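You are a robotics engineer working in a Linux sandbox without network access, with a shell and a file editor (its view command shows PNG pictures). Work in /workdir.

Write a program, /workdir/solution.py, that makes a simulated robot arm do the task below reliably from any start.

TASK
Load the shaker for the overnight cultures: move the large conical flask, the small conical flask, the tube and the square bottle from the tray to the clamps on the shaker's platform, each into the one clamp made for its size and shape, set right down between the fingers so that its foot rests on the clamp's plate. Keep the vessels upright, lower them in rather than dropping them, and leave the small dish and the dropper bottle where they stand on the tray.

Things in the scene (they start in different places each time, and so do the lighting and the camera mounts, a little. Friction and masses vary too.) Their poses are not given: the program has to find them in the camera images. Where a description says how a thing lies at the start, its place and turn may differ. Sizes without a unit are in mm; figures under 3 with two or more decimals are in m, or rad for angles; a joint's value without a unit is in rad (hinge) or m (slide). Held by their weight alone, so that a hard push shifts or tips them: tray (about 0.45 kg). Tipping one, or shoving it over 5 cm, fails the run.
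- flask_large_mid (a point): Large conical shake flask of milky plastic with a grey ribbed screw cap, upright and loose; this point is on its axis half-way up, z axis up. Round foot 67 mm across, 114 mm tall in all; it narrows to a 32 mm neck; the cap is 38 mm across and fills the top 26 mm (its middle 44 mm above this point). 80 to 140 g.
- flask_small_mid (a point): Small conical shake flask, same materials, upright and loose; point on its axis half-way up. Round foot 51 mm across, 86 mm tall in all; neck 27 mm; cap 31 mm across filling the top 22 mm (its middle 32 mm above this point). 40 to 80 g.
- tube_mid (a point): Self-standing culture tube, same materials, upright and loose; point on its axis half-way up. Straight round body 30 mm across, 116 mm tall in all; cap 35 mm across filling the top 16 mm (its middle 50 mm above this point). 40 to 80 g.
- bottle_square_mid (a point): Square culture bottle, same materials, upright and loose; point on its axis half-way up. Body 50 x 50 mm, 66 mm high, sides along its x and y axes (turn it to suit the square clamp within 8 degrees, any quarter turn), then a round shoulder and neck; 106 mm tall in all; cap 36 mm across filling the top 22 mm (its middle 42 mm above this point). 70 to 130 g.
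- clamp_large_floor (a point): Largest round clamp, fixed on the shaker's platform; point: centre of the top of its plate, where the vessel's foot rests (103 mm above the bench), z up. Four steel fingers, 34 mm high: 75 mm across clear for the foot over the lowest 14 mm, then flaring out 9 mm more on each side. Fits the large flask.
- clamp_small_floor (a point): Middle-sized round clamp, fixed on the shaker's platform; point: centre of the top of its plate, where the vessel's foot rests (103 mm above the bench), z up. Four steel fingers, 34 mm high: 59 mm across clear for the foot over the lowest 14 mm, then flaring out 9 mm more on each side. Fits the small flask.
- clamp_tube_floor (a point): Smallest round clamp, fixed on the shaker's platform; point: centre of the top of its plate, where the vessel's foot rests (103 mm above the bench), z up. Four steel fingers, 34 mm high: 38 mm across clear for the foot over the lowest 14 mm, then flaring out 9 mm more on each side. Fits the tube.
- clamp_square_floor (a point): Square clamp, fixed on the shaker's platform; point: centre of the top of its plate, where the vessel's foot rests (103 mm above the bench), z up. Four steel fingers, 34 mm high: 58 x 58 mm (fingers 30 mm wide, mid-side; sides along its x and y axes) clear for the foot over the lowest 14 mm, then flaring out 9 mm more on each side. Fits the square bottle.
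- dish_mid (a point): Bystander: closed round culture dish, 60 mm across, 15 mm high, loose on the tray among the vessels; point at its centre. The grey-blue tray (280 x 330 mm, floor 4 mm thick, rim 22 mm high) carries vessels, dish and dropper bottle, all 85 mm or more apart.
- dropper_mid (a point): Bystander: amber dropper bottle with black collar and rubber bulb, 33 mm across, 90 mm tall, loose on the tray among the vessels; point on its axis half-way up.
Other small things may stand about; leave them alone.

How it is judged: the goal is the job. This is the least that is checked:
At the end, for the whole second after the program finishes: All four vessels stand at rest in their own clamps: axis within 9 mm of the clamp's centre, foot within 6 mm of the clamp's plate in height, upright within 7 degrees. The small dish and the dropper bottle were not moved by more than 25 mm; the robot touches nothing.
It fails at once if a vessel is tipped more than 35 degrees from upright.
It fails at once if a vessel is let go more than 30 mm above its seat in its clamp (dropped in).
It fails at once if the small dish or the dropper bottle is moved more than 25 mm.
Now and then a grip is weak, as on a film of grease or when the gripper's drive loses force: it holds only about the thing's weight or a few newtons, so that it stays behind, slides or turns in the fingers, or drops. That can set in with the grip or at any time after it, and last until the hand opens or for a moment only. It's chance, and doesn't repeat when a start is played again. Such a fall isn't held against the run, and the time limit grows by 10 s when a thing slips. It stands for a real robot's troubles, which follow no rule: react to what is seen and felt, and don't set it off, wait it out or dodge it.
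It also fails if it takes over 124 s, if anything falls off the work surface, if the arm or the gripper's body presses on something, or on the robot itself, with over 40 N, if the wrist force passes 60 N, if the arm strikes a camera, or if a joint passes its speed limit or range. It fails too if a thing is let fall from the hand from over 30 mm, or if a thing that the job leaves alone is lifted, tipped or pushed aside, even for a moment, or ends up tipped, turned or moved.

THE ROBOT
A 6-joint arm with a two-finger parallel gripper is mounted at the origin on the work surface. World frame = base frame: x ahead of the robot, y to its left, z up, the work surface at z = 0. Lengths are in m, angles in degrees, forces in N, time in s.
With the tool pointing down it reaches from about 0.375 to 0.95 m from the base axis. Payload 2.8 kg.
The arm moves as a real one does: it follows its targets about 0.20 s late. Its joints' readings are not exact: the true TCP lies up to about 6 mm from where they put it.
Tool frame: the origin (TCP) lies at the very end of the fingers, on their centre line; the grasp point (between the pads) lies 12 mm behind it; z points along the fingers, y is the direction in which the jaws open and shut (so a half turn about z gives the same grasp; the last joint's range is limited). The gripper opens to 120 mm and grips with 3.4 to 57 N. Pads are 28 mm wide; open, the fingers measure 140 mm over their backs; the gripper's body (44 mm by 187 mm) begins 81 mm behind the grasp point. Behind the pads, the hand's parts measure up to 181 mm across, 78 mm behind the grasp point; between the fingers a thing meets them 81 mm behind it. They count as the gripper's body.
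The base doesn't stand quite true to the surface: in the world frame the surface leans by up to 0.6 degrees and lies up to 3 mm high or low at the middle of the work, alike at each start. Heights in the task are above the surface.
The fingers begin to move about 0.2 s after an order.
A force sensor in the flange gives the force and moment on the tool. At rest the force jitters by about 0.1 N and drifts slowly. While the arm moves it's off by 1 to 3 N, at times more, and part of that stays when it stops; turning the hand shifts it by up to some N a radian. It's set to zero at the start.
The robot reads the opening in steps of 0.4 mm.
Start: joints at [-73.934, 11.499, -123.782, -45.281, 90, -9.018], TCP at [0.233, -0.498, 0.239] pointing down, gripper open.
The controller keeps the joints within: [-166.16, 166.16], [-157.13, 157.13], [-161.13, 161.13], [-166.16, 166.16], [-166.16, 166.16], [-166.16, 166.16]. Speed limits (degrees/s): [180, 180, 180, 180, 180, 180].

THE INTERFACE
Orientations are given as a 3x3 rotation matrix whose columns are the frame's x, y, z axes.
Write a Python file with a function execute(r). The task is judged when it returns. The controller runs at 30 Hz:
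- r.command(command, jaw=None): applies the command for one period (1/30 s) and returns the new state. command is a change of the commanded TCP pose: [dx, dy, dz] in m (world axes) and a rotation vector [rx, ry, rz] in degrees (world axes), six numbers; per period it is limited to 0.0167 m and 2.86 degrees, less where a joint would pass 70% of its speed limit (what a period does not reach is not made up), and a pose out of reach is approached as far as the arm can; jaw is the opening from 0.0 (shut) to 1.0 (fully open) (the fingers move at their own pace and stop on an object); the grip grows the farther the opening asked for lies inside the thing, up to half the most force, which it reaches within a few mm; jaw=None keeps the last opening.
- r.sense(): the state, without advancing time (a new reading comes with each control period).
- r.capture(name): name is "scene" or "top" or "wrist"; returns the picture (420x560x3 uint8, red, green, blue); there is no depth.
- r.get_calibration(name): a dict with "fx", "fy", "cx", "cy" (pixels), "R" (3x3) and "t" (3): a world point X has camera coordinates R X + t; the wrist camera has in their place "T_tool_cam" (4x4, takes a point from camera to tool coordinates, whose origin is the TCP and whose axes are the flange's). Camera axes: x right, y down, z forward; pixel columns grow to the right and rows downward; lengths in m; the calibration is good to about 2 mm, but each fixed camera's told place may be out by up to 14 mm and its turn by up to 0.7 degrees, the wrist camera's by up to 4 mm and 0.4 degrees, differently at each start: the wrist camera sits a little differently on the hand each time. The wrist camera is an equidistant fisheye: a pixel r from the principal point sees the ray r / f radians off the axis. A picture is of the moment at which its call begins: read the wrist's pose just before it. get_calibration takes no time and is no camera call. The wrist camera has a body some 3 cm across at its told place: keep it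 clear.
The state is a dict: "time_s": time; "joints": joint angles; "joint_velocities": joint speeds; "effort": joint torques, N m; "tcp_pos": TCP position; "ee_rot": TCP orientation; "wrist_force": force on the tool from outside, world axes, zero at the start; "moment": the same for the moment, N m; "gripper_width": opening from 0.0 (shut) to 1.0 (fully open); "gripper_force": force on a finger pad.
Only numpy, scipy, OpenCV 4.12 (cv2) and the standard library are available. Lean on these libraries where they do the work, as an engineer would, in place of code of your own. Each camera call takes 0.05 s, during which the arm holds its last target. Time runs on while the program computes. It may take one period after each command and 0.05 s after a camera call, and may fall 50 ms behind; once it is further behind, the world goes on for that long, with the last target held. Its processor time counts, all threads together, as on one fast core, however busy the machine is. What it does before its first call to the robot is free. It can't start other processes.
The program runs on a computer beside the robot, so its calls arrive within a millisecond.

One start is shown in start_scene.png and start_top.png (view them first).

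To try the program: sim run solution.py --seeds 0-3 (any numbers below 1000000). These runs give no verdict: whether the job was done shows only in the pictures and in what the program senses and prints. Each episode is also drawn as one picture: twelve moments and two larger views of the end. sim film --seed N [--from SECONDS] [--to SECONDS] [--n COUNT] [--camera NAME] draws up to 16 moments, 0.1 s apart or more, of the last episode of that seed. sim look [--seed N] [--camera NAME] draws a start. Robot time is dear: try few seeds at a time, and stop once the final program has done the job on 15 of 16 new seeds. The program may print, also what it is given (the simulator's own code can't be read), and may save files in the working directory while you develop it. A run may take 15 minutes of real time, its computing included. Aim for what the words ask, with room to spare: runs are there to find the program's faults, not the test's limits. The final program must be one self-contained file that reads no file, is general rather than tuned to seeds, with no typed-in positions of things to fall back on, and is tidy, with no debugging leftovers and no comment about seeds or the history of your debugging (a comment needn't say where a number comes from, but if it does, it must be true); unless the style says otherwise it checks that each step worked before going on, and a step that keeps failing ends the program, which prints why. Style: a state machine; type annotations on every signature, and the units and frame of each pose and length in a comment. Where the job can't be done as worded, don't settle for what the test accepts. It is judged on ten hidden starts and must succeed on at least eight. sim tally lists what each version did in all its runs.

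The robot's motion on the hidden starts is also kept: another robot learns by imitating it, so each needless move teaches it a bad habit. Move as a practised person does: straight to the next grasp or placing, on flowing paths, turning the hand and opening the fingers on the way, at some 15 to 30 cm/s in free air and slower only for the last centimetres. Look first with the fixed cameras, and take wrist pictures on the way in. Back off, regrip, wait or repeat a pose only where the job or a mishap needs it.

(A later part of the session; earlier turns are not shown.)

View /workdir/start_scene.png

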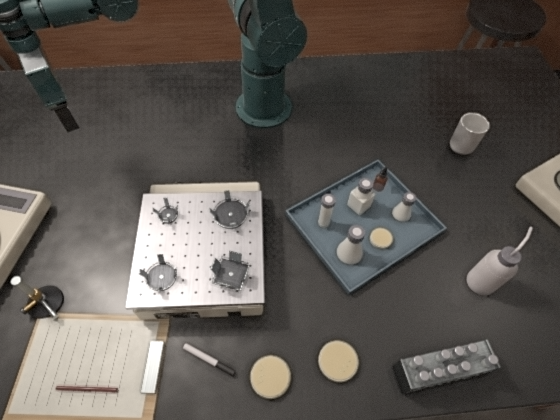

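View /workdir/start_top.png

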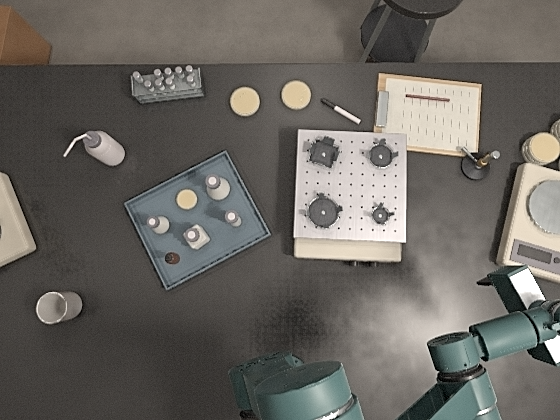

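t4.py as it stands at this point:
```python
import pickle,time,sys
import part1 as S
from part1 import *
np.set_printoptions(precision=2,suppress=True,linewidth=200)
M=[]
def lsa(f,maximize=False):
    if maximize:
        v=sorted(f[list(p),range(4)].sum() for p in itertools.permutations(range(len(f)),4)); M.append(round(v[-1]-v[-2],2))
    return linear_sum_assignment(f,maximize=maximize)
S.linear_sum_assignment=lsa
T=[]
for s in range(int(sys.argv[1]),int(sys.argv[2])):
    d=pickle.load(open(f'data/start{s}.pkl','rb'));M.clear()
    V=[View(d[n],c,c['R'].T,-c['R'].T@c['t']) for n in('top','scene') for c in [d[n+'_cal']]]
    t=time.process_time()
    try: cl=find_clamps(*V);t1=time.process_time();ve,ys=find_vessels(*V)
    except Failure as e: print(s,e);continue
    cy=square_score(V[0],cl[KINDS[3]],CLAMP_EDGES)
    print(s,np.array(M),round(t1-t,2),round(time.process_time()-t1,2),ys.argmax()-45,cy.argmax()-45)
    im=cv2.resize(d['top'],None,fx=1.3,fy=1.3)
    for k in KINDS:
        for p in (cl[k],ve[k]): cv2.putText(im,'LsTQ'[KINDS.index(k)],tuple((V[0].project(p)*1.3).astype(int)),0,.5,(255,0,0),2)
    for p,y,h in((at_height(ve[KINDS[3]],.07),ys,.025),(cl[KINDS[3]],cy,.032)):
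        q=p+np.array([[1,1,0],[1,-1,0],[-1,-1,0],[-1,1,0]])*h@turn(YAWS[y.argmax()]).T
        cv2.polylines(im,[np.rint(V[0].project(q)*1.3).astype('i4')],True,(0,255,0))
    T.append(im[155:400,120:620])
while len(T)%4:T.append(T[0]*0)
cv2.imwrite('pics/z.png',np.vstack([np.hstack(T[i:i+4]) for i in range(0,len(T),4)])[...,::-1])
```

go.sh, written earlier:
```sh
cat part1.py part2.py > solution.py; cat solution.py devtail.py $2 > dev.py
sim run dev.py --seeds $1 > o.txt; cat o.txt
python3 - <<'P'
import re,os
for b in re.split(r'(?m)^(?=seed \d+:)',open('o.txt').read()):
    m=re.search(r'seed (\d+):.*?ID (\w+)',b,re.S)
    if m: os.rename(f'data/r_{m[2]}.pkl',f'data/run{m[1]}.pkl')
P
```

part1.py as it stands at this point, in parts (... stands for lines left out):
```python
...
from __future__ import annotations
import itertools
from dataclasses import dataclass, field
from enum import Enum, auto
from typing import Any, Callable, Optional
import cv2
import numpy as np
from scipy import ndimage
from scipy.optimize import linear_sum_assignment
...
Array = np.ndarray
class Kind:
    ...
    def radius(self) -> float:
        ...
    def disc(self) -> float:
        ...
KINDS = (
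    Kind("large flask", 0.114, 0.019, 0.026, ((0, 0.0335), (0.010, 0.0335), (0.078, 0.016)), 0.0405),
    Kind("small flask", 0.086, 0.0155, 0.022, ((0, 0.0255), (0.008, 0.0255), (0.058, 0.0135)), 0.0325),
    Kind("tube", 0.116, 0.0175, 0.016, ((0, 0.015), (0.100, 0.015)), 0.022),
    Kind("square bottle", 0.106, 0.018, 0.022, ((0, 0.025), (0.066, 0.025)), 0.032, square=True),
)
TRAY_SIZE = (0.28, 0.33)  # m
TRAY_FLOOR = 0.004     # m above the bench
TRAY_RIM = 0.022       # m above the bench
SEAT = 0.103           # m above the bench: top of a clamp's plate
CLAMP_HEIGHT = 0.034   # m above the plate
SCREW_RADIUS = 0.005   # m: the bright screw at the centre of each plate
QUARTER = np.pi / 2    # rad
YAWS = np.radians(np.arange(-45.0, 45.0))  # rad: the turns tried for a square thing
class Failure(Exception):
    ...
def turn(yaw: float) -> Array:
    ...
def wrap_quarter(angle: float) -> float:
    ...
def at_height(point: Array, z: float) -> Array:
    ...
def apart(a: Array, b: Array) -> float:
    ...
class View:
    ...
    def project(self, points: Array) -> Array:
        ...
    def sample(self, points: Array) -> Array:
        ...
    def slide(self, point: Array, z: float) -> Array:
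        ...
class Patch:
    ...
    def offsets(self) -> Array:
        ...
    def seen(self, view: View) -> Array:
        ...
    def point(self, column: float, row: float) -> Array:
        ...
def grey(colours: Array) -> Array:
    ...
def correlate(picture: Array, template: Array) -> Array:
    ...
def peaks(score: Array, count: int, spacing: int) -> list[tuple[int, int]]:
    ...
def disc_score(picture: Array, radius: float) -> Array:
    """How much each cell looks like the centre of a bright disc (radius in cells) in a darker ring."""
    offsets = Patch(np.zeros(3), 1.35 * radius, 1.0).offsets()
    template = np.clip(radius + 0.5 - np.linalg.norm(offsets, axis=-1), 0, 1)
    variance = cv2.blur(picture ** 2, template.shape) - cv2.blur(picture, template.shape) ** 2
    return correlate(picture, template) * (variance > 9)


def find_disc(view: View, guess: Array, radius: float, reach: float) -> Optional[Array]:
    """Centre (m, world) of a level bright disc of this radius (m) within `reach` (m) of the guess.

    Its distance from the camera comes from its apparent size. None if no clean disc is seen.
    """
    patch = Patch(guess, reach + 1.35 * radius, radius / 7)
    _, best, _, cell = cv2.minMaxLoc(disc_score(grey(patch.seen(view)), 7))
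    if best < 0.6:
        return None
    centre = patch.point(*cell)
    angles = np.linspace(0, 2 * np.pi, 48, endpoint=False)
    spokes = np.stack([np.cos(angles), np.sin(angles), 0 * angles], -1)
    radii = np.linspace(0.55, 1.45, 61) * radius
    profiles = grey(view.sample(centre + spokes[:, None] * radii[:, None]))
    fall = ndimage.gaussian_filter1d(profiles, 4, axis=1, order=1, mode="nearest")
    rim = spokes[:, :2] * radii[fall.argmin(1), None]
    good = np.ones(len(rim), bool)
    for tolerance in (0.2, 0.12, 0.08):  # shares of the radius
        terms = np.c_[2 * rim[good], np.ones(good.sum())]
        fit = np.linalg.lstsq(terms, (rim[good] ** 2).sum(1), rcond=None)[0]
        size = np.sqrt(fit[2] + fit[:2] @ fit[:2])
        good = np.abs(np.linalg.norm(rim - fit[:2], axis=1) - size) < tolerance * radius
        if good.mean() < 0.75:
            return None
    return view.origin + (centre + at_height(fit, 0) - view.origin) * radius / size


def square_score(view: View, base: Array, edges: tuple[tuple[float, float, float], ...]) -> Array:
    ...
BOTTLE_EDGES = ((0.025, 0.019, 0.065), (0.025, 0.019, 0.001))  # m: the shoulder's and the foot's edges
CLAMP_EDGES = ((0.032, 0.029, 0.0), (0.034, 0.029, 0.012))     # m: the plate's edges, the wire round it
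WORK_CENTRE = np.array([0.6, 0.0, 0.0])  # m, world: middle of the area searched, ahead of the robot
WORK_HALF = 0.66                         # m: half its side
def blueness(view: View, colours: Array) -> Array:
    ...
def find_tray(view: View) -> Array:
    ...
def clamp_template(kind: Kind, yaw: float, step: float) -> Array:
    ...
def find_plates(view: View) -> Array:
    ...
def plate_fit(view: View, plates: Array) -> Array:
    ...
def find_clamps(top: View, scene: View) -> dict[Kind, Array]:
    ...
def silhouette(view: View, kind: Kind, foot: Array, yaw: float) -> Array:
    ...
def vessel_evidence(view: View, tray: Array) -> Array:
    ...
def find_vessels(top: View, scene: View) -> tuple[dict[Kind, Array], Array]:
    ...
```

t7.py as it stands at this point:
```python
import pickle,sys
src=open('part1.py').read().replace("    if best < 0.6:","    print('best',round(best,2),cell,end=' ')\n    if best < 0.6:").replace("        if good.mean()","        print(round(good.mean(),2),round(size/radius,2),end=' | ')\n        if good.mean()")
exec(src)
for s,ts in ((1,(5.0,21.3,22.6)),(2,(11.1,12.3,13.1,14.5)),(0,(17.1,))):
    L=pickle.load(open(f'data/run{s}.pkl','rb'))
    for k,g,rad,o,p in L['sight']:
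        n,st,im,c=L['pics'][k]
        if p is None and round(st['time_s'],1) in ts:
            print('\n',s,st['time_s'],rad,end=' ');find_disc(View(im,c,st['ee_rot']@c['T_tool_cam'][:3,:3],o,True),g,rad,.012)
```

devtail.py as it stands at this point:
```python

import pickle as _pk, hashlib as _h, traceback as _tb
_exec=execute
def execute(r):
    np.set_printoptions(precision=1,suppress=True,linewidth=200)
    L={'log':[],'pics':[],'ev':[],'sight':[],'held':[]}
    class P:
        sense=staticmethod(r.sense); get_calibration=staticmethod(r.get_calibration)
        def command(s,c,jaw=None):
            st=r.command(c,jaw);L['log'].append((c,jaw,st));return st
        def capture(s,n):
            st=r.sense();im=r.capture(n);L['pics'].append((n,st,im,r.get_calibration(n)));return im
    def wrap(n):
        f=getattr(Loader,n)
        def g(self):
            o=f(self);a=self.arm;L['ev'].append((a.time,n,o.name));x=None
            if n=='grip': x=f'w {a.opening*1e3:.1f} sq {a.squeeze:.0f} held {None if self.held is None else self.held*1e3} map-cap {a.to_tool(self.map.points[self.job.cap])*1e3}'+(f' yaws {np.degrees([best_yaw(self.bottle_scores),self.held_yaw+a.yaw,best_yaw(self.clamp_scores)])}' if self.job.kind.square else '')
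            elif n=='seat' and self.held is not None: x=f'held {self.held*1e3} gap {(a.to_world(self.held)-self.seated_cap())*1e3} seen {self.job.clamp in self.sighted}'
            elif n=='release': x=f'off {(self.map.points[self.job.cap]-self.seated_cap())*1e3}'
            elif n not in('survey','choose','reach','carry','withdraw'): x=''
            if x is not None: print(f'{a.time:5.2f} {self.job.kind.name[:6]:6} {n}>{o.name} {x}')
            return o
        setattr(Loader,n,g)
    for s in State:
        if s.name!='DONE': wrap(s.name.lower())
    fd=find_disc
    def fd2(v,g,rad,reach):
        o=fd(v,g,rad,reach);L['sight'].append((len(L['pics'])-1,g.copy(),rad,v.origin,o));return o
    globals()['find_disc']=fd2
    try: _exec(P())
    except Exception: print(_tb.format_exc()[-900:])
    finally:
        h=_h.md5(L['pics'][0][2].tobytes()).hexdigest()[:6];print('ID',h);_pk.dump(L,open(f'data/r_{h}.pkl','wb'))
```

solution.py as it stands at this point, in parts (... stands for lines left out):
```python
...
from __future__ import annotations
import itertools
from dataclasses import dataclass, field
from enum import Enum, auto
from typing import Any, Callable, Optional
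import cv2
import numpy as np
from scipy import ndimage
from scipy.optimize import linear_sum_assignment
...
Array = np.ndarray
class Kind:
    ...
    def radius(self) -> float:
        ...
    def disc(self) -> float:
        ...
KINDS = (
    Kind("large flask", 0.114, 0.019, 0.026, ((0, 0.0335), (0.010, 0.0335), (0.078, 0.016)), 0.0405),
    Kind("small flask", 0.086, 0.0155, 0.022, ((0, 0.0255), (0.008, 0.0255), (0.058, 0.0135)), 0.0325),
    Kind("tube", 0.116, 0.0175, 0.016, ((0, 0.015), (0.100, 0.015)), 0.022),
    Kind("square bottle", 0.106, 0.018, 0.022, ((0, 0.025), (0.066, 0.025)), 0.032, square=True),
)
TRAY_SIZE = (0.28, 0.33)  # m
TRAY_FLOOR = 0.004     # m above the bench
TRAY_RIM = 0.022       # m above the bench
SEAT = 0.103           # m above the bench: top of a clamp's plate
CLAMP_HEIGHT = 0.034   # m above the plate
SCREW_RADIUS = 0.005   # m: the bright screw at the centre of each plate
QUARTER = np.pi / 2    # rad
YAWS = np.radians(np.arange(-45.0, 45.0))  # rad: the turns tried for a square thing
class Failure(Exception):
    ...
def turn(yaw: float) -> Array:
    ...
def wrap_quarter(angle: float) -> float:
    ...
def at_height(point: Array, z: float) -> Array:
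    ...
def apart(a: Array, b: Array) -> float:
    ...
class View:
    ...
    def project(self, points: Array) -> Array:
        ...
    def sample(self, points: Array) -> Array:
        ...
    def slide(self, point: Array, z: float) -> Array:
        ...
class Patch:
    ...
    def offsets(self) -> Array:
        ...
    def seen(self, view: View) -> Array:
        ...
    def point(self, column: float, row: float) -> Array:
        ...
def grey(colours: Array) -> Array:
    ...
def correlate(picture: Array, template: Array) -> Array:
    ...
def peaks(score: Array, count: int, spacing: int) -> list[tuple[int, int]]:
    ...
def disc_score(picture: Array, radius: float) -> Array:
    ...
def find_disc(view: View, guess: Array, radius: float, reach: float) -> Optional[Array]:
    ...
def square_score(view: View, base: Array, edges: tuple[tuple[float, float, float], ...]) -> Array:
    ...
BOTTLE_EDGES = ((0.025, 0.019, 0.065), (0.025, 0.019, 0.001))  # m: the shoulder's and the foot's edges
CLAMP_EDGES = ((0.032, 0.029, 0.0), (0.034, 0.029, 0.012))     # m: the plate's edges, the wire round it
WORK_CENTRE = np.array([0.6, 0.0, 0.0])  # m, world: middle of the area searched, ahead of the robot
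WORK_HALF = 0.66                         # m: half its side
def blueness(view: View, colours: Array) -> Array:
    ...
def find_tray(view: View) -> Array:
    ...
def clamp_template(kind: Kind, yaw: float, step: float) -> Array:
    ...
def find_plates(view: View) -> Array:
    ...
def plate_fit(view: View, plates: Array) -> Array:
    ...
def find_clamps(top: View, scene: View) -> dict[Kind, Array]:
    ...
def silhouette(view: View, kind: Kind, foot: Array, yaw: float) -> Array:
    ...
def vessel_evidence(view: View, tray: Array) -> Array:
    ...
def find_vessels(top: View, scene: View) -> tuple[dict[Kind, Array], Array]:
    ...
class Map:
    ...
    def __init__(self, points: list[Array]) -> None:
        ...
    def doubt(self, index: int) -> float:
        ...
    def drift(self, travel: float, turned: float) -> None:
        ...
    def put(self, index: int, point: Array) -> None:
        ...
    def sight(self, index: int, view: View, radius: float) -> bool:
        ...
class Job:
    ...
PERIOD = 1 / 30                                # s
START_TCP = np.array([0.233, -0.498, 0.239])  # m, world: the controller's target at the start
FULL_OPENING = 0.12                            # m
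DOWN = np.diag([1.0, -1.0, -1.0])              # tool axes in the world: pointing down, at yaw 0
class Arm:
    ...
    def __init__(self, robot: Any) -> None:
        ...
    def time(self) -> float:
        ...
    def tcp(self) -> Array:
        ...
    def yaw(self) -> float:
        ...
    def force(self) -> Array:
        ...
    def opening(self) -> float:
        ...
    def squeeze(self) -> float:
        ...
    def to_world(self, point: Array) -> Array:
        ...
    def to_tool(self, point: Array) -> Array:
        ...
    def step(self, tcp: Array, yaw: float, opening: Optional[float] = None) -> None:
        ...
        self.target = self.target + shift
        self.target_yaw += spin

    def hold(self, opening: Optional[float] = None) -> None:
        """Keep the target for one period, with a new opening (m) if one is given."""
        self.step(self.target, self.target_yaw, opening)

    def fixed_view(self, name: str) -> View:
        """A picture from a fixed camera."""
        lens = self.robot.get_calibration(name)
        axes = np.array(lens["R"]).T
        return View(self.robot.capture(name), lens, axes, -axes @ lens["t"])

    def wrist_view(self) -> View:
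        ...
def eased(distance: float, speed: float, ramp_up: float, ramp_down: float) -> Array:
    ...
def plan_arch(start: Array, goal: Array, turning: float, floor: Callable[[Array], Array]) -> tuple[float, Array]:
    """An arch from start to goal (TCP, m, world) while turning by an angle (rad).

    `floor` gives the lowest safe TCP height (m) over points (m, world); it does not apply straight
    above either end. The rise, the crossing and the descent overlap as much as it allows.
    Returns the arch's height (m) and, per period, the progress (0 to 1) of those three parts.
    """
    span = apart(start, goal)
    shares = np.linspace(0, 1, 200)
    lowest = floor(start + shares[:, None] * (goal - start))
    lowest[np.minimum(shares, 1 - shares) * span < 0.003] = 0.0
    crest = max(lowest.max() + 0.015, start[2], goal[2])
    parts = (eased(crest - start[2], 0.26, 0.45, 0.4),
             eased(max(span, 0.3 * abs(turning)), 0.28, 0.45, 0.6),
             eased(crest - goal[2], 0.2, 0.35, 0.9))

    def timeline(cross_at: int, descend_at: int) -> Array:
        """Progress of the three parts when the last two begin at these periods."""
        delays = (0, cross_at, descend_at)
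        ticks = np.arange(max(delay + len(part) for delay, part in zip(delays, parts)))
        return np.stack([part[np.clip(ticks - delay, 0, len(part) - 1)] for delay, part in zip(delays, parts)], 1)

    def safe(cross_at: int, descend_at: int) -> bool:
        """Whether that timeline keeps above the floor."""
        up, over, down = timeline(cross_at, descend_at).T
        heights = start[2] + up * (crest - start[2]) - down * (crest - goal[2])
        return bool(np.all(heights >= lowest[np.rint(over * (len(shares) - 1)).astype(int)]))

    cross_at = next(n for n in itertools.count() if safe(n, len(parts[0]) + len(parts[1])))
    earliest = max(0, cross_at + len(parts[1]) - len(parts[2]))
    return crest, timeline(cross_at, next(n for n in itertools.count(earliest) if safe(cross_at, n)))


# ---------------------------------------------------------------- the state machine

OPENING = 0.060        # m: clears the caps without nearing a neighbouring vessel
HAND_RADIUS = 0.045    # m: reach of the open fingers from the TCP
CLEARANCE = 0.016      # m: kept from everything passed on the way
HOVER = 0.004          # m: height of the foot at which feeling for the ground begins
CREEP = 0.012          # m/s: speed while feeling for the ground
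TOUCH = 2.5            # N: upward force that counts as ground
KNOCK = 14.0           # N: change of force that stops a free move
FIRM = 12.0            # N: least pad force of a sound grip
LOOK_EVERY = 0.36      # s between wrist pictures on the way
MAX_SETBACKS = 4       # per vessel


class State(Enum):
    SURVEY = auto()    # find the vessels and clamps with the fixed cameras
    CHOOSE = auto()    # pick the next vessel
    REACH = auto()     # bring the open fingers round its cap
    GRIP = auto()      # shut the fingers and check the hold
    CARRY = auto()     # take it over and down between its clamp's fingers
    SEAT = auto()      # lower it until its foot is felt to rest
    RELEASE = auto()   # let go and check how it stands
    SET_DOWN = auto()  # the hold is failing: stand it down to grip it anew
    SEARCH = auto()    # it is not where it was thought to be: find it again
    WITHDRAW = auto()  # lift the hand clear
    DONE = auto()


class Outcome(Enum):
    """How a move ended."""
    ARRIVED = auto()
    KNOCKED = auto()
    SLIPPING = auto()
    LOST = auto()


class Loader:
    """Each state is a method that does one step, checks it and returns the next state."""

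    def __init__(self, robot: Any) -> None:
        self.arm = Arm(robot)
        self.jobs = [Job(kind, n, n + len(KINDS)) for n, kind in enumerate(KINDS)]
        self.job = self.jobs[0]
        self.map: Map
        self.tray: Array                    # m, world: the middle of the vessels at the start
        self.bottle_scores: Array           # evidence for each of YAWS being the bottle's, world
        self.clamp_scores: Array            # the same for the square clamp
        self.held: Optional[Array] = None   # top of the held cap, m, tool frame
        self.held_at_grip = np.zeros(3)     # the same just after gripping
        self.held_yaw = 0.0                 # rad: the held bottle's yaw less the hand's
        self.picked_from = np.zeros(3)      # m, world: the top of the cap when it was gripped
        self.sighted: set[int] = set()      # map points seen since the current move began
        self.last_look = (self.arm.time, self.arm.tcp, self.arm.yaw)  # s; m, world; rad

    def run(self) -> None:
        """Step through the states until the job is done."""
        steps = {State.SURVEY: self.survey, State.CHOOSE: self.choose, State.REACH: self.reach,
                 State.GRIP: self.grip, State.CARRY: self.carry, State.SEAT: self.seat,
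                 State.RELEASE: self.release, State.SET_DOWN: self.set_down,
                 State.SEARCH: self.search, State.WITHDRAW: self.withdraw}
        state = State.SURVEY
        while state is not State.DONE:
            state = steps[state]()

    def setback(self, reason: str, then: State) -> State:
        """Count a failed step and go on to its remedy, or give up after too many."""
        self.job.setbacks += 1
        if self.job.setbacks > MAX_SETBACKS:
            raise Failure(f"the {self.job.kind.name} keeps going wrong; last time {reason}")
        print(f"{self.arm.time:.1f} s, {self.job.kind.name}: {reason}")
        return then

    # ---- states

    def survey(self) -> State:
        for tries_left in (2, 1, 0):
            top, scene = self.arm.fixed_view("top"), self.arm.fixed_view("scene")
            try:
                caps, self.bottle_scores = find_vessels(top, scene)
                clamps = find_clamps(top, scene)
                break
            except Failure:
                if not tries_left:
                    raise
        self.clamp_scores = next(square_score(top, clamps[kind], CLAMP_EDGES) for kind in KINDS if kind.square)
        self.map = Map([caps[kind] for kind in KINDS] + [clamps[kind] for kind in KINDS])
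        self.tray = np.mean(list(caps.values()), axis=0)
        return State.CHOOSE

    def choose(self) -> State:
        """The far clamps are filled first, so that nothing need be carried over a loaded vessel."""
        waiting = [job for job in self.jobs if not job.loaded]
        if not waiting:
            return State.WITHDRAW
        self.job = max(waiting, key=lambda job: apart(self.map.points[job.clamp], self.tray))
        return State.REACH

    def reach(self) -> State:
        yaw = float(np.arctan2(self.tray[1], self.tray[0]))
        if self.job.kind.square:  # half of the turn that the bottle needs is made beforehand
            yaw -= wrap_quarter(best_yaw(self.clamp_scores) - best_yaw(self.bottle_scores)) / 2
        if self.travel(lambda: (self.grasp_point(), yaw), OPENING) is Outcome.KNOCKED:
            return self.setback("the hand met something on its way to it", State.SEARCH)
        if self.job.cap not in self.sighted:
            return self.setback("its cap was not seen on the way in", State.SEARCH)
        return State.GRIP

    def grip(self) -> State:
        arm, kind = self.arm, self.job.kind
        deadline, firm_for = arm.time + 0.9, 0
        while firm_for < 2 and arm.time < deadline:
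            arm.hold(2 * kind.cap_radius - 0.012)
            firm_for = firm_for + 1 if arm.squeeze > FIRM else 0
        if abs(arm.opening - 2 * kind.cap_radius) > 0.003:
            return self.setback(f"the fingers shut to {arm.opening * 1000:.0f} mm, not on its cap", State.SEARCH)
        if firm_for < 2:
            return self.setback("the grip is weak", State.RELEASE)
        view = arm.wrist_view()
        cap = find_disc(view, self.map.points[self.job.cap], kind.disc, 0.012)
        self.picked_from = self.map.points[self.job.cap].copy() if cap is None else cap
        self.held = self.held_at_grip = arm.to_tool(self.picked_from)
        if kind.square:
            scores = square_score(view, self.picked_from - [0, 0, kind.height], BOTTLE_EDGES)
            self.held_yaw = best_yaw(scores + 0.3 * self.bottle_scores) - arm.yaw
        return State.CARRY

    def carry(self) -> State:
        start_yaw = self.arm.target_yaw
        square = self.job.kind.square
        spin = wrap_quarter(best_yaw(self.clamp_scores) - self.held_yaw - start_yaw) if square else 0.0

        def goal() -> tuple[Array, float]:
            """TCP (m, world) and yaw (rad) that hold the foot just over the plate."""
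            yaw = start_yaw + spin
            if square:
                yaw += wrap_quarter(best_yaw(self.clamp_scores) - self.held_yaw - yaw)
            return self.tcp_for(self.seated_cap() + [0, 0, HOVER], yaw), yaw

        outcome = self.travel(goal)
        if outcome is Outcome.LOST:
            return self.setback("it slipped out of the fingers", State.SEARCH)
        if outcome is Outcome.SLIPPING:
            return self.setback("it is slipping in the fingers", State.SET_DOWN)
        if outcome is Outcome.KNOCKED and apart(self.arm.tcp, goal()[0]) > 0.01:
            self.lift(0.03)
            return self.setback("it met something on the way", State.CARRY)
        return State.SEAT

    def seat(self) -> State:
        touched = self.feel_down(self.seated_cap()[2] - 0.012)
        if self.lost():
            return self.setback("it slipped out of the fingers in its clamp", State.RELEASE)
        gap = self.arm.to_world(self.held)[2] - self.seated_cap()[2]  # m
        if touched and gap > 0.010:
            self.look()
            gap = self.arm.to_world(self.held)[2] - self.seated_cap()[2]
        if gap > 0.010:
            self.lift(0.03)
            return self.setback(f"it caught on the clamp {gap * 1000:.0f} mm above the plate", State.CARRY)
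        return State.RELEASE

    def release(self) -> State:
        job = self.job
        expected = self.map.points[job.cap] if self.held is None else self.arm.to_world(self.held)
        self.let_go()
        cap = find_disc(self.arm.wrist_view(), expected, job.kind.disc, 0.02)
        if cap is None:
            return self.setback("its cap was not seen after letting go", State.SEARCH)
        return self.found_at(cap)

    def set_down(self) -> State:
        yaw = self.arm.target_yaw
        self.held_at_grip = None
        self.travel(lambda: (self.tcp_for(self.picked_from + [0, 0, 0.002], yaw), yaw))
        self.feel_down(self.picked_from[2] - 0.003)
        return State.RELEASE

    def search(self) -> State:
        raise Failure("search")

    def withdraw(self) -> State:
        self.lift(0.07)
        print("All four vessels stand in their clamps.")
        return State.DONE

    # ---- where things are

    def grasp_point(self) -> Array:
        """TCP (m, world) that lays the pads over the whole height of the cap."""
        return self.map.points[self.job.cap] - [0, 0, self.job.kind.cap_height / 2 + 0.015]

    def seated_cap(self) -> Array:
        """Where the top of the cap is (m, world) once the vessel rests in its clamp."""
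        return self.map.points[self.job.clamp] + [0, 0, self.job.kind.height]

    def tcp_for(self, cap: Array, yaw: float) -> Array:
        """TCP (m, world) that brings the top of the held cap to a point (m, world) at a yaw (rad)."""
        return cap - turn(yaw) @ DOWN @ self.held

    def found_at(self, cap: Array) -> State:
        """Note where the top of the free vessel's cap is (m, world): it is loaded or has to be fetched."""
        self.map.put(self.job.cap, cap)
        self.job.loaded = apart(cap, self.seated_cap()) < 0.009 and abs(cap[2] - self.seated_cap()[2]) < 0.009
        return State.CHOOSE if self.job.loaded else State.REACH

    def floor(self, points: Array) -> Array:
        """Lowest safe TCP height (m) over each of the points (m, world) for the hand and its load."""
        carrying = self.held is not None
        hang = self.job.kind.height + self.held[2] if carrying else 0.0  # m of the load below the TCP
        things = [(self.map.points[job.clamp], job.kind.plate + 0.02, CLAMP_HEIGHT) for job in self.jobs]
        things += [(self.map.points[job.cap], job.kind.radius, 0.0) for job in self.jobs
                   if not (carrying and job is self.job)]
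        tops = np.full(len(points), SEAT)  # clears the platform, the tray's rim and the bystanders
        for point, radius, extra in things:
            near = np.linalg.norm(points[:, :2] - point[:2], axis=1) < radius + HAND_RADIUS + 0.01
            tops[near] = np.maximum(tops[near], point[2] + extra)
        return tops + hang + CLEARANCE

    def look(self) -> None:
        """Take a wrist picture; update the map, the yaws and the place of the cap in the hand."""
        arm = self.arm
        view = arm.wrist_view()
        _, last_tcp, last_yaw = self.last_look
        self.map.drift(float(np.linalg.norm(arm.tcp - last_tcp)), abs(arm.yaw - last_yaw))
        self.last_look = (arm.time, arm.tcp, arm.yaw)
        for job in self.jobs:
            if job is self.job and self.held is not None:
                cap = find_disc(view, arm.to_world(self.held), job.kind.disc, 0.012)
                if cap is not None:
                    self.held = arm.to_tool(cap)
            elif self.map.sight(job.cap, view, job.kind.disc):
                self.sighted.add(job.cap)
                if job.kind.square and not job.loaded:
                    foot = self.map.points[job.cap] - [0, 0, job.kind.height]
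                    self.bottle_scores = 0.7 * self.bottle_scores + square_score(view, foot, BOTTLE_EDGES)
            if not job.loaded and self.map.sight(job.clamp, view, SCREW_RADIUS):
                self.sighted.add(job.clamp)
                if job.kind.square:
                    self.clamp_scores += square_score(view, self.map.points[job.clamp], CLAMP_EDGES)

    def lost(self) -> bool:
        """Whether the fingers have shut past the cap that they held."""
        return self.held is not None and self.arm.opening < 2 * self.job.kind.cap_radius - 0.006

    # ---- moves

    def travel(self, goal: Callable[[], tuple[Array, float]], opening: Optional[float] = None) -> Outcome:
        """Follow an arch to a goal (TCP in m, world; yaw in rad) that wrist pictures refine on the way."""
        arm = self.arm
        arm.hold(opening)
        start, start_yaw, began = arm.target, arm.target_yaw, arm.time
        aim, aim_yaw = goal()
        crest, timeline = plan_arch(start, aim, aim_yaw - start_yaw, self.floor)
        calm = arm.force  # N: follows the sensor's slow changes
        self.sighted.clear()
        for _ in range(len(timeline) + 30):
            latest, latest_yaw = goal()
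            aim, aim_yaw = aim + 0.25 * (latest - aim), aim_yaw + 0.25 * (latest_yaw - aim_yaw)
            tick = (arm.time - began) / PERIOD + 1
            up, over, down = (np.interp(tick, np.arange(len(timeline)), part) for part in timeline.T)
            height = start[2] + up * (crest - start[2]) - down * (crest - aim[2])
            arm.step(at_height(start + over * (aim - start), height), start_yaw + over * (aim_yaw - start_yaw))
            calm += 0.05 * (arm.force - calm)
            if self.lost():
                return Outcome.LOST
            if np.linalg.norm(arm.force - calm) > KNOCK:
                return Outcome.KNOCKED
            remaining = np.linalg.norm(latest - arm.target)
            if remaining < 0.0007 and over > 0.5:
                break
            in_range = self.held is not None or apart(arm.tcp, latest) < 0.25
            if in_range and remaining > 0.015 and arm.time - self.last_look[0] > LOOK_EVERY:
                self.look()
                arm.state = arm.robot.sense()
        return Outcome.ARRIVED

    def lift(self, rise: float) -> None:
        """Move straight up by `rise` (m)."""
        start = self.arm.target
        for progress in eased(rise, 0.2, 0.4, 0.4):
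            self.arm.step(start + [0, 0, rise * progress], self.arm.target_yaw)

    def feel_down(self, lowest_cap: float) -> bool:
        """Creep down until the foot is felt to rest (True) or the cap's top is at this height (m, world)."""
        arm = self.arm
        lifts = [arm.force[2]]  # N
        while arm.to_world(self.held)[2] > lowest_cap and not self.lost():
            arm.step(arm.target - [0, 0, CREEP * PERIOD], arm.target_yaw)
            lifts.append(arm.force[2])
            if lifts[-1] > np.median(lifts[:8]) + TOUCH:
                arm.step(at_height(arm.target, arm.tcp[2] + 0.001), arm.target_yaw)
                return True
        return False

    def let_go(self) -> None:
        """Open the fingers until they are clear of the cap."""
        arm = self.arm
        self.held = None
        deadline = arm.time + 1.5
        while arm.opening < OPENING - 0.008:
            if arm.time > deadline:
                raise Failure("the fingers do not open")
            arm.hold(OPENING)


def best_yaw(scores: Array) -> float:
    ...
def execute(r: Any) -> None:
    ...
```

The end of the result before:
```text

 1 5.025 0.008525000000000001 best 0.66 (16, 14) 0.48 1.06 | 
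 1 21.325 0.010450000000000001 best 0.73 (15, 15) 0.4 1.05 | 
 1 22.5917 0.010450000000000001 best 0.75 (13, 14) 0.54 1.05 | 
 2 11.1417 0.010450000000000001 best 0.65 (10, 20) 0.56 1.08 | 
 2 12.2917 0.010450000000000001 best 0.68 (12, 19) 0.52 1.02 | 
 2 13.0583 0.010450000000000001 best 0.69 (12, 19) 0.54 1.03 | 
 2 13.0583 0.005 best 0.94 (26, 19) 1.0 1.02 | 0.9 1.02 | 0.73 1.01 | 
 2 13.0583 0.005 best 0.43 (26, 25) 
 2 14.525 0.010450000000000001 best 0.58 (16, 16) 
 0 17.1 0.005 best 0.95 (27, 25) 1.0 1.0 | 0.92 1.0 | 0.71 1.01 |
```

```bash
cd /workdir; python3 - <<'E'
s=open('part1.py').read()
a=s.index('    offsets = Patch(np.zeros(3), 1.35');b=s.index('def find_disc')
s=s[:a]+'''    offsets = Patch(np.zeros(3), radius + 2, 1.0).offsets()
    radial = np.linalg.norm(offsets, axis=-1)
    ring = np.exp(-(radial - radius) ** 2)
    inward = -offsets * (ring / ring.sum() / np.maximum(radial, 1))[..., None]
    smooth = cv2.GaussianBlur(picture, (0, 0), 1.0)
    slopes = [cv2.Sobel(smooth, -1, 1 - axis, axis, scale=1 / 8) for axis in (0, 1)]
    steepness = cv2.magnitude(*slopes) + 1.0  # only a slope's direction counts, so shading does not
    return sum(cv2.filter2D(slopes[axis] / steepness, -1, inward[..., axis], borderType=cv2.BORDER_CONSTANT)
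               for axis in (0, 1))


'''+s[b:]
s=s.replace("if best < 0.6:","if best < 0.5:")
s=s.replace('''    for tolerance in (0.2, 0.12, 0.08):  # shares of the radius
''','''    pixel = np.linalg.norm(centre - view.origin) / view.lens["fx"]  # m
    for tolerance in np.array([2.5, 1.5, 1.0]) * max(0.08 * radius, 0.7 * pixel):
''').replace("< tolerance * radius","< tolerance")
open('part1.py','w').write(s)
E
OMP_NUM_THREADS=1 python3 t4.py 0 24 | paste - -
cat > t8.py <<'E'
import pickle,sys,collections
from part1 import *
C=collections.Counter()
for s in sys.argv[1:]:
    L=pickle.load(open(f'data/run{s}.pkl','rb'))
    for k,g,rad,o,p in L['sight']:
        n,st,im,c=L['pics'][k]
        q=find_disc(View(im,c,st['ee_rot']@c['T_tool_cam'][:3,:3],o,True),g,rad,.014)
        C[('screw' if rad<.006 else 'held' if np.linalg.norm(g-st['tcp_pos'])<.04 else 'cap',p is not None,q is not None)]+=1
print(sorted(C.items()))
E
python3 t8.py 0 1 2 3
```

```text
0 [0.4  0.21] 0.12 0.11 12 -8	1 [0.28 0.15] 0.12 0.11 -6 23
2 [0.28 0.22] 0.11 0.1 -10 -14	3 [0.51 0.18] 0.11 0.1 -11 17
4 [0.4  0.22] 0.11 0.11 42 -7	5 [0.35 0.13] 0.11 0.1 10 0
6 [0.25 0.16] 0.12 0.11 21 24	7 [0.49 0.25] 0.11 0.11 12 -22
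8 [0.44 0.17] 0.11 0.11 8 -19	9 [0.36 0.18] 0.12 0.11 -27 18
10 [0.46 0.17] 0.12 0.11 34 -20	11 [0.34 0.2 ] 0.12 0.11 6 -13
12 [0.2  0.11] 0.11 0.1 -42 -22	13 [0.3  0.14] 0.11 0.11 5 6
14 [0.36 0.23] 0.11 0.11 -18 13	15 [0.39 0.18] 0.11 0.1 20 3
16 [0.23 0.21] 0.11 0.11 -34 -18	17 [0.22 0.2 ] 0.11 0.11 -15 12
18 [0.24 0.24] 0.11 0.1 -8 11	19 [0.13 0.12] 0.11 0.1 -16 3
20 [0.41 0.23] 0.11 0.1 4 9	21 [0.15 0.25] 0.11 0.11 -12 -16
22 [0.4  0.24] 0.11 0.11 20 9	23 [0.35 0.23] 0.12 0.11 -15 11
[(('cap', False, False), 6), (('cap', False, True), 1), (('cap', True, True), 148), (('held', False, True), 24), (('held', True, True), 85), (('screw', False, False), 23), (('screw', False, True), 7), (('screw', True, True), 86)]
```

```bash
cd /workdir; python3 - <<'E'
s=open('part2.py').read()
def between(a,b,new):
    global s
    i=s.index(a);j=s.index(b,i);s=s[:i]+new+s[j:]
def rep(a,b):
    global s
    assert a in s,a
    s=s.replace(a,b)
between('        self.job = max(waiting','    def withdraw','''        self.job = max(waiting, key=lambda job: apart(self.map.points[job.clamp], self.tray))
        self.cap_seen = False
        return State.REACH

    def reach(self) -> State:
        yaw, _ = self.hand_yaws()
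        outcome = self.travel(lambda: (self.grasp_point(), yaw), OPENING)
        if outcome is Outcome.KNOCKED:
            self.lift(0.04)
            return self.setback("the hand met something on its way to it", State.SEARCH)
        if outcome is Outcome.LOST:
            return self.setback("its cap was not seen on the way in", State.SEARCH)
        return State.GRIP

    def grip(self) -> State:
        arm, kind = self.arm, self.job.kind
        deadline, firm_for = arm.time + 0.8, 0
        while firm_for < 2 and arm.time < deadline:
            arm.hold(2 * kind.cap_radius - 0.012)
            firm_for = firm_for + 1 if arm.squeeze > FIRM else 0
        if abs(arm.opening - 2 * kind.cap_radius) > 0.003:
            return self.setback(f"the fingers shut to {arm.opening * 1000:.0f} mm, not on its cap", State.SEARCH)
        if firm_for < 2:
            return self.setback("the grip is weak", State.RELEASE)
        self.measure_hold()
        return State.CARRY

    def carry(self) -> State:
        _, planned_yaw = self.hand_yaws()

        def goal() -> tuple[Array, float]:
            """TCP (m, world) and yaw (rad) that hold the foot just over the plate."""
            yaw = planned_yaw
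            if self.job.kind.square:
                yaw += wrap_quarter(best_yaw(self.clamp_scores) - self.held_yaw - yaw)
            return self.tcp_for(self.seated_cap() + [0, 0, HOVER], yaw), yaw

        outcome = self.travel(goal, watch_grip=True)
        if outcome is Outcome.LOST:
            return self.setback("it slipped out of the fingers", State.SEARCH)
        if outcome is Outcome.SLIPPING:
            return self.setback("the grip gave way as it was lifted", State.SET_DOWN)
        if outcome is Outcome.KNOCKED and np.linalg.norm(self.held_cap() - self.seated_cap()) > SEATED:
            return self.setback("it met something before reaching the plate", State.BACK_OFF)
        return State.SEAT

    def seat(self) -> State:
        self.feel_down(self.seated_cap()[2] - SEATED)
        if self.lost():
            return self.setback("it slipped out of the fingers in its clamp", State.SEARCH)
        gap = self.held_cap()[2] - self.seated_cap()[2]  # m
        if gap > SEATED:
            return self.setback(f"it caught on the clamp {gap * 1000:.0f} mm above the plate", State.BACK_OFF)
        return State.RELEASE

    def release(self) -> State:
        self.let_go()
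        cap = find_disc(self.arm.wrist_view(), self.map.points[self.job.cap], self.job.kind.disc, 0.02)
        if cap is None:
            return self.setback("its cap was not seen after letting go", State.SEARCH)
        return self.found_at(cap)

    def back_off(self) -> State:
        """The vessel is lifted out and aside, which lets the camera see the clamp's screw again."""
        yaw = self.arm.target_yaw
        self.lift(0.04)
        aside = self.seated_cap() + turn(yaw) @ [-0.05, 0, CLAMP_HEIGHT + 0.035]  # m, world
        self.travel(lambda: (self.tcp_for(aside, yaw), yaw))
        self.look()
        return State.SEARCH if self.lost() else State.CARRY

    def set_down(self) -> State:
        yaw = self.arm.target_yaw
        self.travel(lambda: (self.tcp_for(self.picked_from, yaw), yaw))
        self.settle()
        return State.SEARCH if self.lost() else State.RELEASE

    def search(self) -> State:
        """Look from where the hand is, then from up to two places higher up."""
        self.let_go()
        yaw = self.arm.target_yaw
        last = at_height(self.map.points[self.job.cap], LOOKOUT)
        for offset in (None, (0.0, 0.0, 0.0), (-0.05, 0.06, 0.0)):  # m, world axes turned by the yaw
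            if offset is not None:
                self.cap_seen = True
                self.travel(lambda: (last + turn(yaw) @ offset, yaw))
            cap = self.stray_cap(self.arm.wrist_view())
            if cap is not None:
                return self.found_at(cap)
        raise Failure(f"the {self.job.kind.name} is not standing anywhere near; it may have fallen over")

''')
rep('''    def tcp_for(''','''    def held_cap(self) -> Array:
        """Top of the cap in the hand, m, world."""
        return self.arm.to_world(self.held)

    def hand_yaws(self) -> tuple[float, float]:
        """The hand's yaws (rad, world) for picking the vessel up and for putting it in.

        The hand faces away from the base, as the arm carries it, but never so far that the clamp
        comes up from behind, hidden by the fingers. The square bottle's turn is shared by both ends.
        """
        cap, clamp = self.map.points[self.job.cap], self.map.points[self.job.clamp]
        pick, put, course = (float(np.arctan2(v[1], v[0])) for v in (cap, clamp, clamp - cap))
        put += float(np.clip(np.clip(put, course - QUARTER, course + QUARTER) - put, -0.5, 0.5))
        if not self.job.kind.square:
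            return pick, put
        extra = wrap_quarter(best_yaw(self.clamp_scores) - best_yaw(self.bottle_scores) - (put - pick))
        return pick - 0.7 * extra, put + 0.3 * extra

    def tcp_for(''')
between('        self.job.loaded = apart','    def floor','''        self.cap_seen = True
        self.job.loaded = max(apart(cap, self.seated_cap()), abs(cap[2] - self.seated_cap()[2])) < SEATED
        if self.job.loaded:
            return State.CHOOSE
        return State.GRIP if np.linalg.norm(self.grasp_point() - self.arm.target) < 0.005 else State.REACH

    def stray_cap(self, view: View) -> Optional[Array]:
        """Top of the vessel's cap (m, world) if it stands near its last place, low down or on the shaker."""
        kind, last = self.job.kind, self.map.points[self.job.cap]
        others = [self.map.points[job.cap] for job in self.jobs if job is not self.job]
        found = []
        for ground, headroom in ((TRAY_FLOOR, 0.02), (SEAT, CLAMP_HEIGHT + 0.01)):  # m
            patch = Patch(at_height(last, ground + kind.height), 0.18, kind.disc / 5)
            for cell in peaks(disc_score(grey(patch.seen(view)), 5), 6, 10):
                cap = find_disc(view, patch.point(*cell), kind.disc, 0.005)
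                if (cap is not None and -0.02 < cap[2] - patch.centre[2] < headroom
                        and all(apart(view.slide(cap, other[2]), other) > 0.02 for other in others)):
                    found.append(cap)
        return min(found, key=lambda cap: apart(cap, last), default=None)

''')
rep('''    def look(self)''','''    def measure_hold(self) -> None:
        """Take a wrist picture of the vessel just gripped, to learn how it sits in the hand."""
        arm, kind = self.arm, self.job.kind
        view = arm.wrist_view()
        cap = find_disc(view, self.map.points[self.job.cap], kind.disc, 0.012)
        if cap is None:
            cap = self.map.points[self.job.cap]
        if kind.square:
            scores = square_score(view, cap - [0, 0, kind.height], BOTTLE_EDGES)
            self.held_yaw = best_yaw(scores + 0.3 * self.bottle_scores) - arm.yaw
        self.held = arm.to_tool(cap)
        # The pads centre the cap, so whatever offset it shows along tool y is the camera mount's error.
        error = self.held * [0, 1, 0]  # m, tool frame
        arm.mount[:3, 3] -= error
        self.map.points -= arm.state["ee_rot"] @ error
        self.held = self.held_at_grip = self.held - error
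        self.picked_from = self.held_cap()
        self.last_look = (arm.time, arm.tcp, arm.yaw)

    def look(self)''')
rep("find_disc(view, arm.to_world(self.held), job.kind.disc, 0.012)\n                if cap is not None:","find_disc(view, self.held_cap(), job.kind.disc, 0.012)\n                if cap is not None and arm.to_tool(cap)[2] < 0:")
rep("self.sighted.add(job.cap)","self.cap_seen |= job is self.job")
rep('''SCREW_RADIUS):
                self.sighted.add(job.clamp)
                if job.kind.square:
                    self.clamp_scores''','''SCREW_RADIUS) and job.kind.square:
                self.clamp_scores''')
rep("        self.sighted: set[int] = set()      # map points seen since the current move began\n","        self.cap_seen = False               # whether the wrist camera has seen the chosen vessel\n        self.calm = self.arm.force          # N, world axes: the force read while touching nothing\n")
rep('''    # ---- moves
''','''    def slipping(self) -> bool:
        """Whether the pads have lost their force or the cap has moved between them."""
        return self.arm.squeeze < FIRM or np.linalg.norm(self.held - self.held_at_grip) > 0.005

    # ---- moves
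''')
rep("opening: Optional[float] = None) -> Outcome:","opening: Optional[float] = None,\n               watch_grip: bool = False) -> Outcome:")
rep('''refine on the way."""''','''refine on the way.

        `opening` (m) is set as the move begins. With `watch_grip` a failing hold ends the move while
        the vessel is still over its old place; farther on, its clamp is the nearest safe ground.
        """''')
rep("        calm = arm.force  # N: follows the sensor's slow changes\n        self.sighted.clear()\n","")
between("            calm += 0.05","        return Outcome.ARRIVED",'''            if np.linalg.norm(arm.force - self.calm) > KNOCK:
                arm.give_way()
                return Outcome.KNOCKED
            self.calm += np.clip(0.1 * (arm.force - self.calm), -0.15, 0.15)
            remaining = np.linalg.norm(latest - arm.target)
            if self.lost() or (remaining < 0.05 and not self.cap_seen):
                return Outcome.LOST
            if watch_grip and self.slipping() and apart(self.held_cap(), self.picked_from) < 0.02:
                return Outcome.SLIPPING
            if remaining < 0.0007 and over > 0.5:
                break
            in_range = self.held is not None or apart(arm.tcp, latest) < 0.25
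            if in_range and remaining > 0.015 and arm.time - self.last_look[0] > LOOK_EVERY:
                self.look()
''')
rep("tick = (arm.time - began)",'tick = (arm.robot.sense()["time_s"] - began)')
between("    def feel_down","    def let_go",'''    def settle(self) -> None:
        """Let the lagging arm come down to its target, giving way if the foot lands first."""
        arm = self.arm
        for waited in range(15):
            arm.hold()
            if arm.force[2] - self.calm[2] > TOUCH:
                arm.give_way()
                return
            if waited > 2 and arm.tcp[2] - arm.target[2] < 0.001:
                return

    def feel_down(self, lowest_cap: float) -> None:
        """Creep down until the foot is felt to rest or the cap's top is at this height (m, world)."""
        arm = self.arm
        while arm.force[2] - self.calm[2] < TOUCH and self.held_cap()[2] > lowest_cap and not self.lost():
            arm.step(arm.target - [0, 0, CREEP * PERIOD], arm.target_yaw)
        arm.give_way()

''')
rep('''        self.held = None
        deadline''','''        if self.held is not None:
            self.map.put(self.job.cap, self.held_cap())
            self.held = None
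        deadline''')
rep('''    def fixed_view''','''    def give_way(self) -> None:
        """Stop pushing: take the target, which runs ahead, back to just above where the TCP is."""
        rest = self.tcp + [0, 0, 0.001]
        while not np.allclose(self.target, rest):
            self.step(rest, self.target_yaw)

    def fixed_view''')
rep("    SET_DOWN = auto()","    BACK_OFF = auto()  # it has caught on something: free it for another try\n    SET_DOWN = auto()")
rep("HOVER = 0.004","HOVER = 0.005");rep("TOUCH = 2.5","TOUCH = 3.0")
rep("LOOK_EVERY = 0.36 ","SEATED = 0.009         # m: a vessel measured this near to its seat is in it\nLOOKOUT = 0.28         # m, world: TCP height for searching\nLOOK_EVERY = 0.36 ")
open('part2.py','w').write(s)
d=open('devtail.py').read().replace("seen {self.job.clamp in self.sighted}","doubt {self.map.doubt(self.job.clamp)*1e3:.1f}").replace(" sq {a.squeeze:.0f}","").replace(" map-cap {a.to_tool(self.map.points[self.job.cap])*1e3}","")
open('devtail.py','w').write(d)
E
bash go.sh 0,2-6
```

```text
seed 0: ran (30.62 s, 0.19 s of it while the program computed)
  peaks (forces smoothed over 0.04 s; joint_speed as a share of its limit): {'wrist_N': 7.95, 'joint_speed': 0.31}
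  printed:
     3.98 small  grip>CARRY w 30.3 held [  1.2   0.  -27.4]
     7.62 small  seat>RELEASE held [  0.9  -0.  -27. ] gap [ 1.  -0.6 -1.1] doubt 0.7
     7.96 small  release>CHOOSE off [ 1.5 -0.4 -1.3]
    11.43 large  grip>CARRY w 37.4 held [  0.4   0.  -29.3]
    15.46 large  seat>RELEASE held [ -0.1  -0.  -28.8] gap [ 1.  -0.7 -1. ] doubt 0.8
    15.76 large  release>CHOOSE off [ 1.5 -0.8 -1.2]
    18.69 square grip>CARRY w 35.5 held [  0.7   0.  -25.8] yaws [13. 13. -8.]
    21.66 square seat>RELEASE held [  0.8  -0.1 -26. ] gap [ 1.4 -0.4  0.3] doubt 1.2
    21.96 square release>CHOOSE off [ 1.6 -0.5  0. ]
    24.69 tube   grip>CARRY w 34.4 held [ -0.2   0.  -21.8]
    28.14 tube   seat>RELEASE held [ -0.9   0.  -21. ] gap [ 1.1 -0.4 -1.7] doubt 0.9
    28.48 tube   release>CHOOSE off [ 0.6 -0.2 -1.8]
    All four vessels stand in their clamps.
    ID b45f6e
seed 2: ran (36.58 s, 0.19 s of it while the program computed)
  peaks (forces smoothed over 0.04 s; joint_speed as a share of its limit): {'wrist_N': 8.5, 'joint_speed': 0.28}
  printed:
     2.39 small  grip>CARRY w 30.3 held [ -0.7   0.  -25.8]
    3.4 s, small flask: the grip gave way as it was lifted
     4.92 small  set_down>RELEASE 
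     5.26 small  release>GRIP off [-207.5 -672.1  -97.7]
     5.71 small  grip>CARRY w 30.3 held [ -1.4   0.  -23.1]
    10.38 small  seat>RELEASE held [ -2.1   0.1 -19.5] gap [1.2 0.2 1.7] doubt 0.7
    10.71 small  release>CHOOSE off [ 1.7 -0.2  1.9]
    14.07 large  grip>CARRY w 37.4 held [ -1.    0.  -27.4]
    18.01 large  seat>RELEASE held [ -1.3   0.  -26.8] gap [1.3 0.3 0.9] doubt 0.7
    18.31 large  release>CHOOSE off [1.1 0.3 0.6]
    22.07 tube   grip>CARRY w 34.4 held [ -2.8   0.  -20. ]
    26.11 tube   seat>RELEASE held [ -3.2   0.  -19.4] gap [ 1.4  0.2 -2.1] doubt 0.7
    26.44 tube   release>CHOOSE off [-0.6  0.2 -2.3]
    29.91 square grip>CARRY w 35.5 held [ -1.    0.  -22.8] yaws [-11. -11. -14.]
    34.12 square seat>RELEASE held [ -1.1   0.  -22.2] gap [ 1.1 -0.  -1.6] doubt 1.5
    34.42 square release>CHOOSE off [ 1.3 -1.  -1.9]
    All four vessels stand in their clamps.
    ID 5aa1dc
seed 3: ran (33.61 s, 0.21 s of it while the program computed)
  peaks (forces smoothed over 0.04 s; joint_speed as a share of its limit): {'wrist_N': 7.65, 'joint_speed': 0.31}
  printed:
     4.04 small  grip>CARRY w 30.3 held [  0.7   0.  -26.1]
     7.92 small  seat>RELEASE held [  0.    0.2 -25.2] gap [ 0.9 -0.6 -2.8] doubt 0.7
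     8.26 small  release>CHOOSE off [ 1.9 -0.9 -1.9]
    11.82 large  grip>CARRY w 37.4 held [  1.3   0.  -28.9]
    16.18 large  seat>RELEASE held [  0.8   0.  -28.3] gap [ 1.  -0.7 -1.7] doubt 1.1
    16.48 large  release>CHOOSE off [ 2.2 -1.  -1. ]
    20.04 tube   grip>CARRY w 34.4 held [ -2.    0.  -21.5]
    24.57 tube   seat>RELEASE held [ -2.4  -0.1 -20.9] gap [ 0.6 -0.3 -8.7] doubt 0.7
    24.91 tube   release>CHOOSE off [ 0.6 -0.7 -2.8]
    27.68 square grip>CARRY w 35.5 held [ -0.2   0.  -24.8] yaws [-11. -11.  17.]
    31.16 square seat>RELEASE held [ -0.6   0.  -24.3] gap [ 1.2 -0.6 -1.5] doubt 1.7
    31.46 square release>CHOOSE off [ 2.1 -0.2 -1.4]
    All four vessels stand in their clamps.
    ID 02fac5
seed 4: ran (32.62 s, 0.2 s of it while the program computed)
  peaks (forces smoothed over 0.04 s; joint_speed as a share of its limit): {'wrist_N': 7.78, 'joint_speed': 0.31}
  printed:
     3.18 tube   grip>CARRY w 34.4 held [ -0.6   0.  -19.9]
     7.32 tube   seat>RELEASE held [ -0.7  -0.1 -19.8] gap [ 1.3  0.4 -1.5] doubt 0.7
     7.65 tube   release>CHOOSE off [ 1.6  0.1 -0.7]
    10.65 large  grip>CARRY w 37.4 held [ -1.9   0.  -25.3]
    14.38 large  seat>RELEASE held [ -1.2  -0.1 -26.4] gap [1.4 0.3 0.3] doubt 1.0
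    14.68 large  release>CHOOSE off [ 1.3 -0.4 -0.5]
    18.35 square grip>CARRY w 35.5 held [ -2.5   0.  -21.4] yaws [-45. -45.  -6.]
    22.15 square seat>RELEASE held [ -1.8  -0.2 -22.6] gap [ 1.2  0.  -0.1] doubt 1.0
    22.45 square release>CHOOSE off [ 1.2 -0.7 -0.9]
    25.38 small  grip>CARRY w 30.3 held [ -1.5   0.  -22.8]
    25.6 s, small flask: the grip gave way as it was lifted
    25.80 small  set_down>RELEASE 
    26.13 small  release>GRIP off [-138.4 -321.2 -102.2]
    26.58 small  grip>CARRY w 30.3 held [ -1.9   0.  -22.9]
    30.13 small  seat>RELEASE held [ -1.7  -0.1 -23.2] gap [ 0.6 -0.1 -1.3] doubt 0.8
    30.47 small  release>CHOOSE off [ 1.2 -0.3 -1.1]
    All four vessels stand in their clamps.
    ID 22d924
seed 5: ran (38.95 s, 0.2 s of it while the program computed)
  peaks (forces smoothed over 0.04 s; joint_speed as a share of its limit): {'wrist_N': 7.87, 'joint_speed': 0.35}
  printed:
     4.72 small  grip>CARRY w 30.3 held [ -0.    0.  -25.9]
    5.0 s, small flask: the grip gave way as it was lifted
     5.57 small  set_down>RELEASE 
     5.90 small  release>GRIP off [-201.7  623.3  -98. ]
     6.35 small  grip>CARRY w 30.3 held [ -0.1   0.  -26.4]
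    7.2 s, small flask: the grip gave way as it was lifted
     8.63 small  set_down>RELEASE 
     8.97 small  release>GRIP off [-200.   624.1  -98.1]
     9.42 small  grip>CARRY w 30.3 held [  0.9   0.  -24.5]
    14.15 small  seat>RELEASE held [  1.2  -0.1 -24.9] gap [ 1.  -0.6 -1.6] doubt 0.7
    14.48 small  release>CHOOSE off [ 1.1 -1.1 -2. ]
    17.62 tube   grip>CARRY w 34.4 held [ -2.    0.  -21.3]
    21.52 tube   seat>RELEASE held [ -2.2  -0.  -21.2] gap [ 1.  -0.7 -2.6] doubt 0.7
    21.85 tube   release>CHOOSE off [ 0.7 -0.3 -2.9]
    25.18 large  grip>CARRY w 37.4 held [ -2.3   0.  -27.3]
    28.80 large  seat>RELEASE held [ -1.9  -0.1 -27.9] gap [ 1.2 -0.4  0.3] doubt 0.8
    29.10 large  release>CHOOSE off [ 1.2  0.1 -0.5]
    32.47 square grip>CARRY w 35.5 held [  0.2   0.  -25.8] yaws [12. 12.  4.]
    36.50 square seat>RELEASE held [  0.2  -0.1 -25.9] gap [ 1.4 -0.6 -0.8] doubt 1.1
    36.80 square release>CHOOSE off [ 2.4 -0.3 -0.4]
    All four vessels stand in their clamps.
    ID 686903
seed 6: ran (33.02 s, 0.2 s of it while the program computed)
  peaks (forces smoothed over 0.04 s; joint_speed as a share of its limit): {'wrist_N': 7.08, 'joint_speed': 0.28}
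  printed:
     3.98 square grip>CARRY w 35.5 held [  0.5   0.  -25.9] yaws [22. 22. 24.]
     7.73 square seat>RELEASE held [  0.5  -0.  -26. ] gap [ 1.1 -0.8 -2.3] doubt 0.7
     8.03 square release>CHOOSE off [ 1.8 -1.  -2. ]
    11.63 small  grip>CARRY w 30.3 held [ -0.1   0.  -25.8]
    16.12 small  seat>RELEASE held [ -0.7   0.2 -24.9] gap [ 1.  -0.6 -3.9] doubt 1.1
    16.45 small  release>CHOOSE off [ 1.8 -0.9 -3.4]
    19.98 large  grip>CARRY w 37.4 held [  0.4   0.  -27.8]
    24.05 large  seat>RELEASE held [ -0.4   0.3 -26.3] gap [ 1.2 -0.7 -3.3] doubt 1.1
    24.35 large  release>CHOOSE off [ 2.5 -1.  -2.2]
    27.02 tube   grip>CARRY w 34.4 held [ -1.9   0.  -20.5]
    30.53 tube   seat>RELEASE held [ -2.1   0.1 -20.1] gap [ 0.6 -0.1 -3.6] doubt 0.8
    30.87 tube   release>CHOOSE off [ 1.2  1.  -3.4]
    All four vessels stand in their clamps.
    ID 46700a
seed 0 drawn, picture: /workdir/pics/film_37_0.png
seed 2 drawn, picture: /workdir/pics/film_37_2.png
seed 3 drawn, picture: /workdir/pics/film_37_3.png
seed 4 drawn, picture: /workdir/pics/film_37_4.png
seed 5 drawn, picture: /workdir/pics/film_37_5.png
seed 6 drawn, picture: /workdir/pics/film_37_6.png
6 run
```

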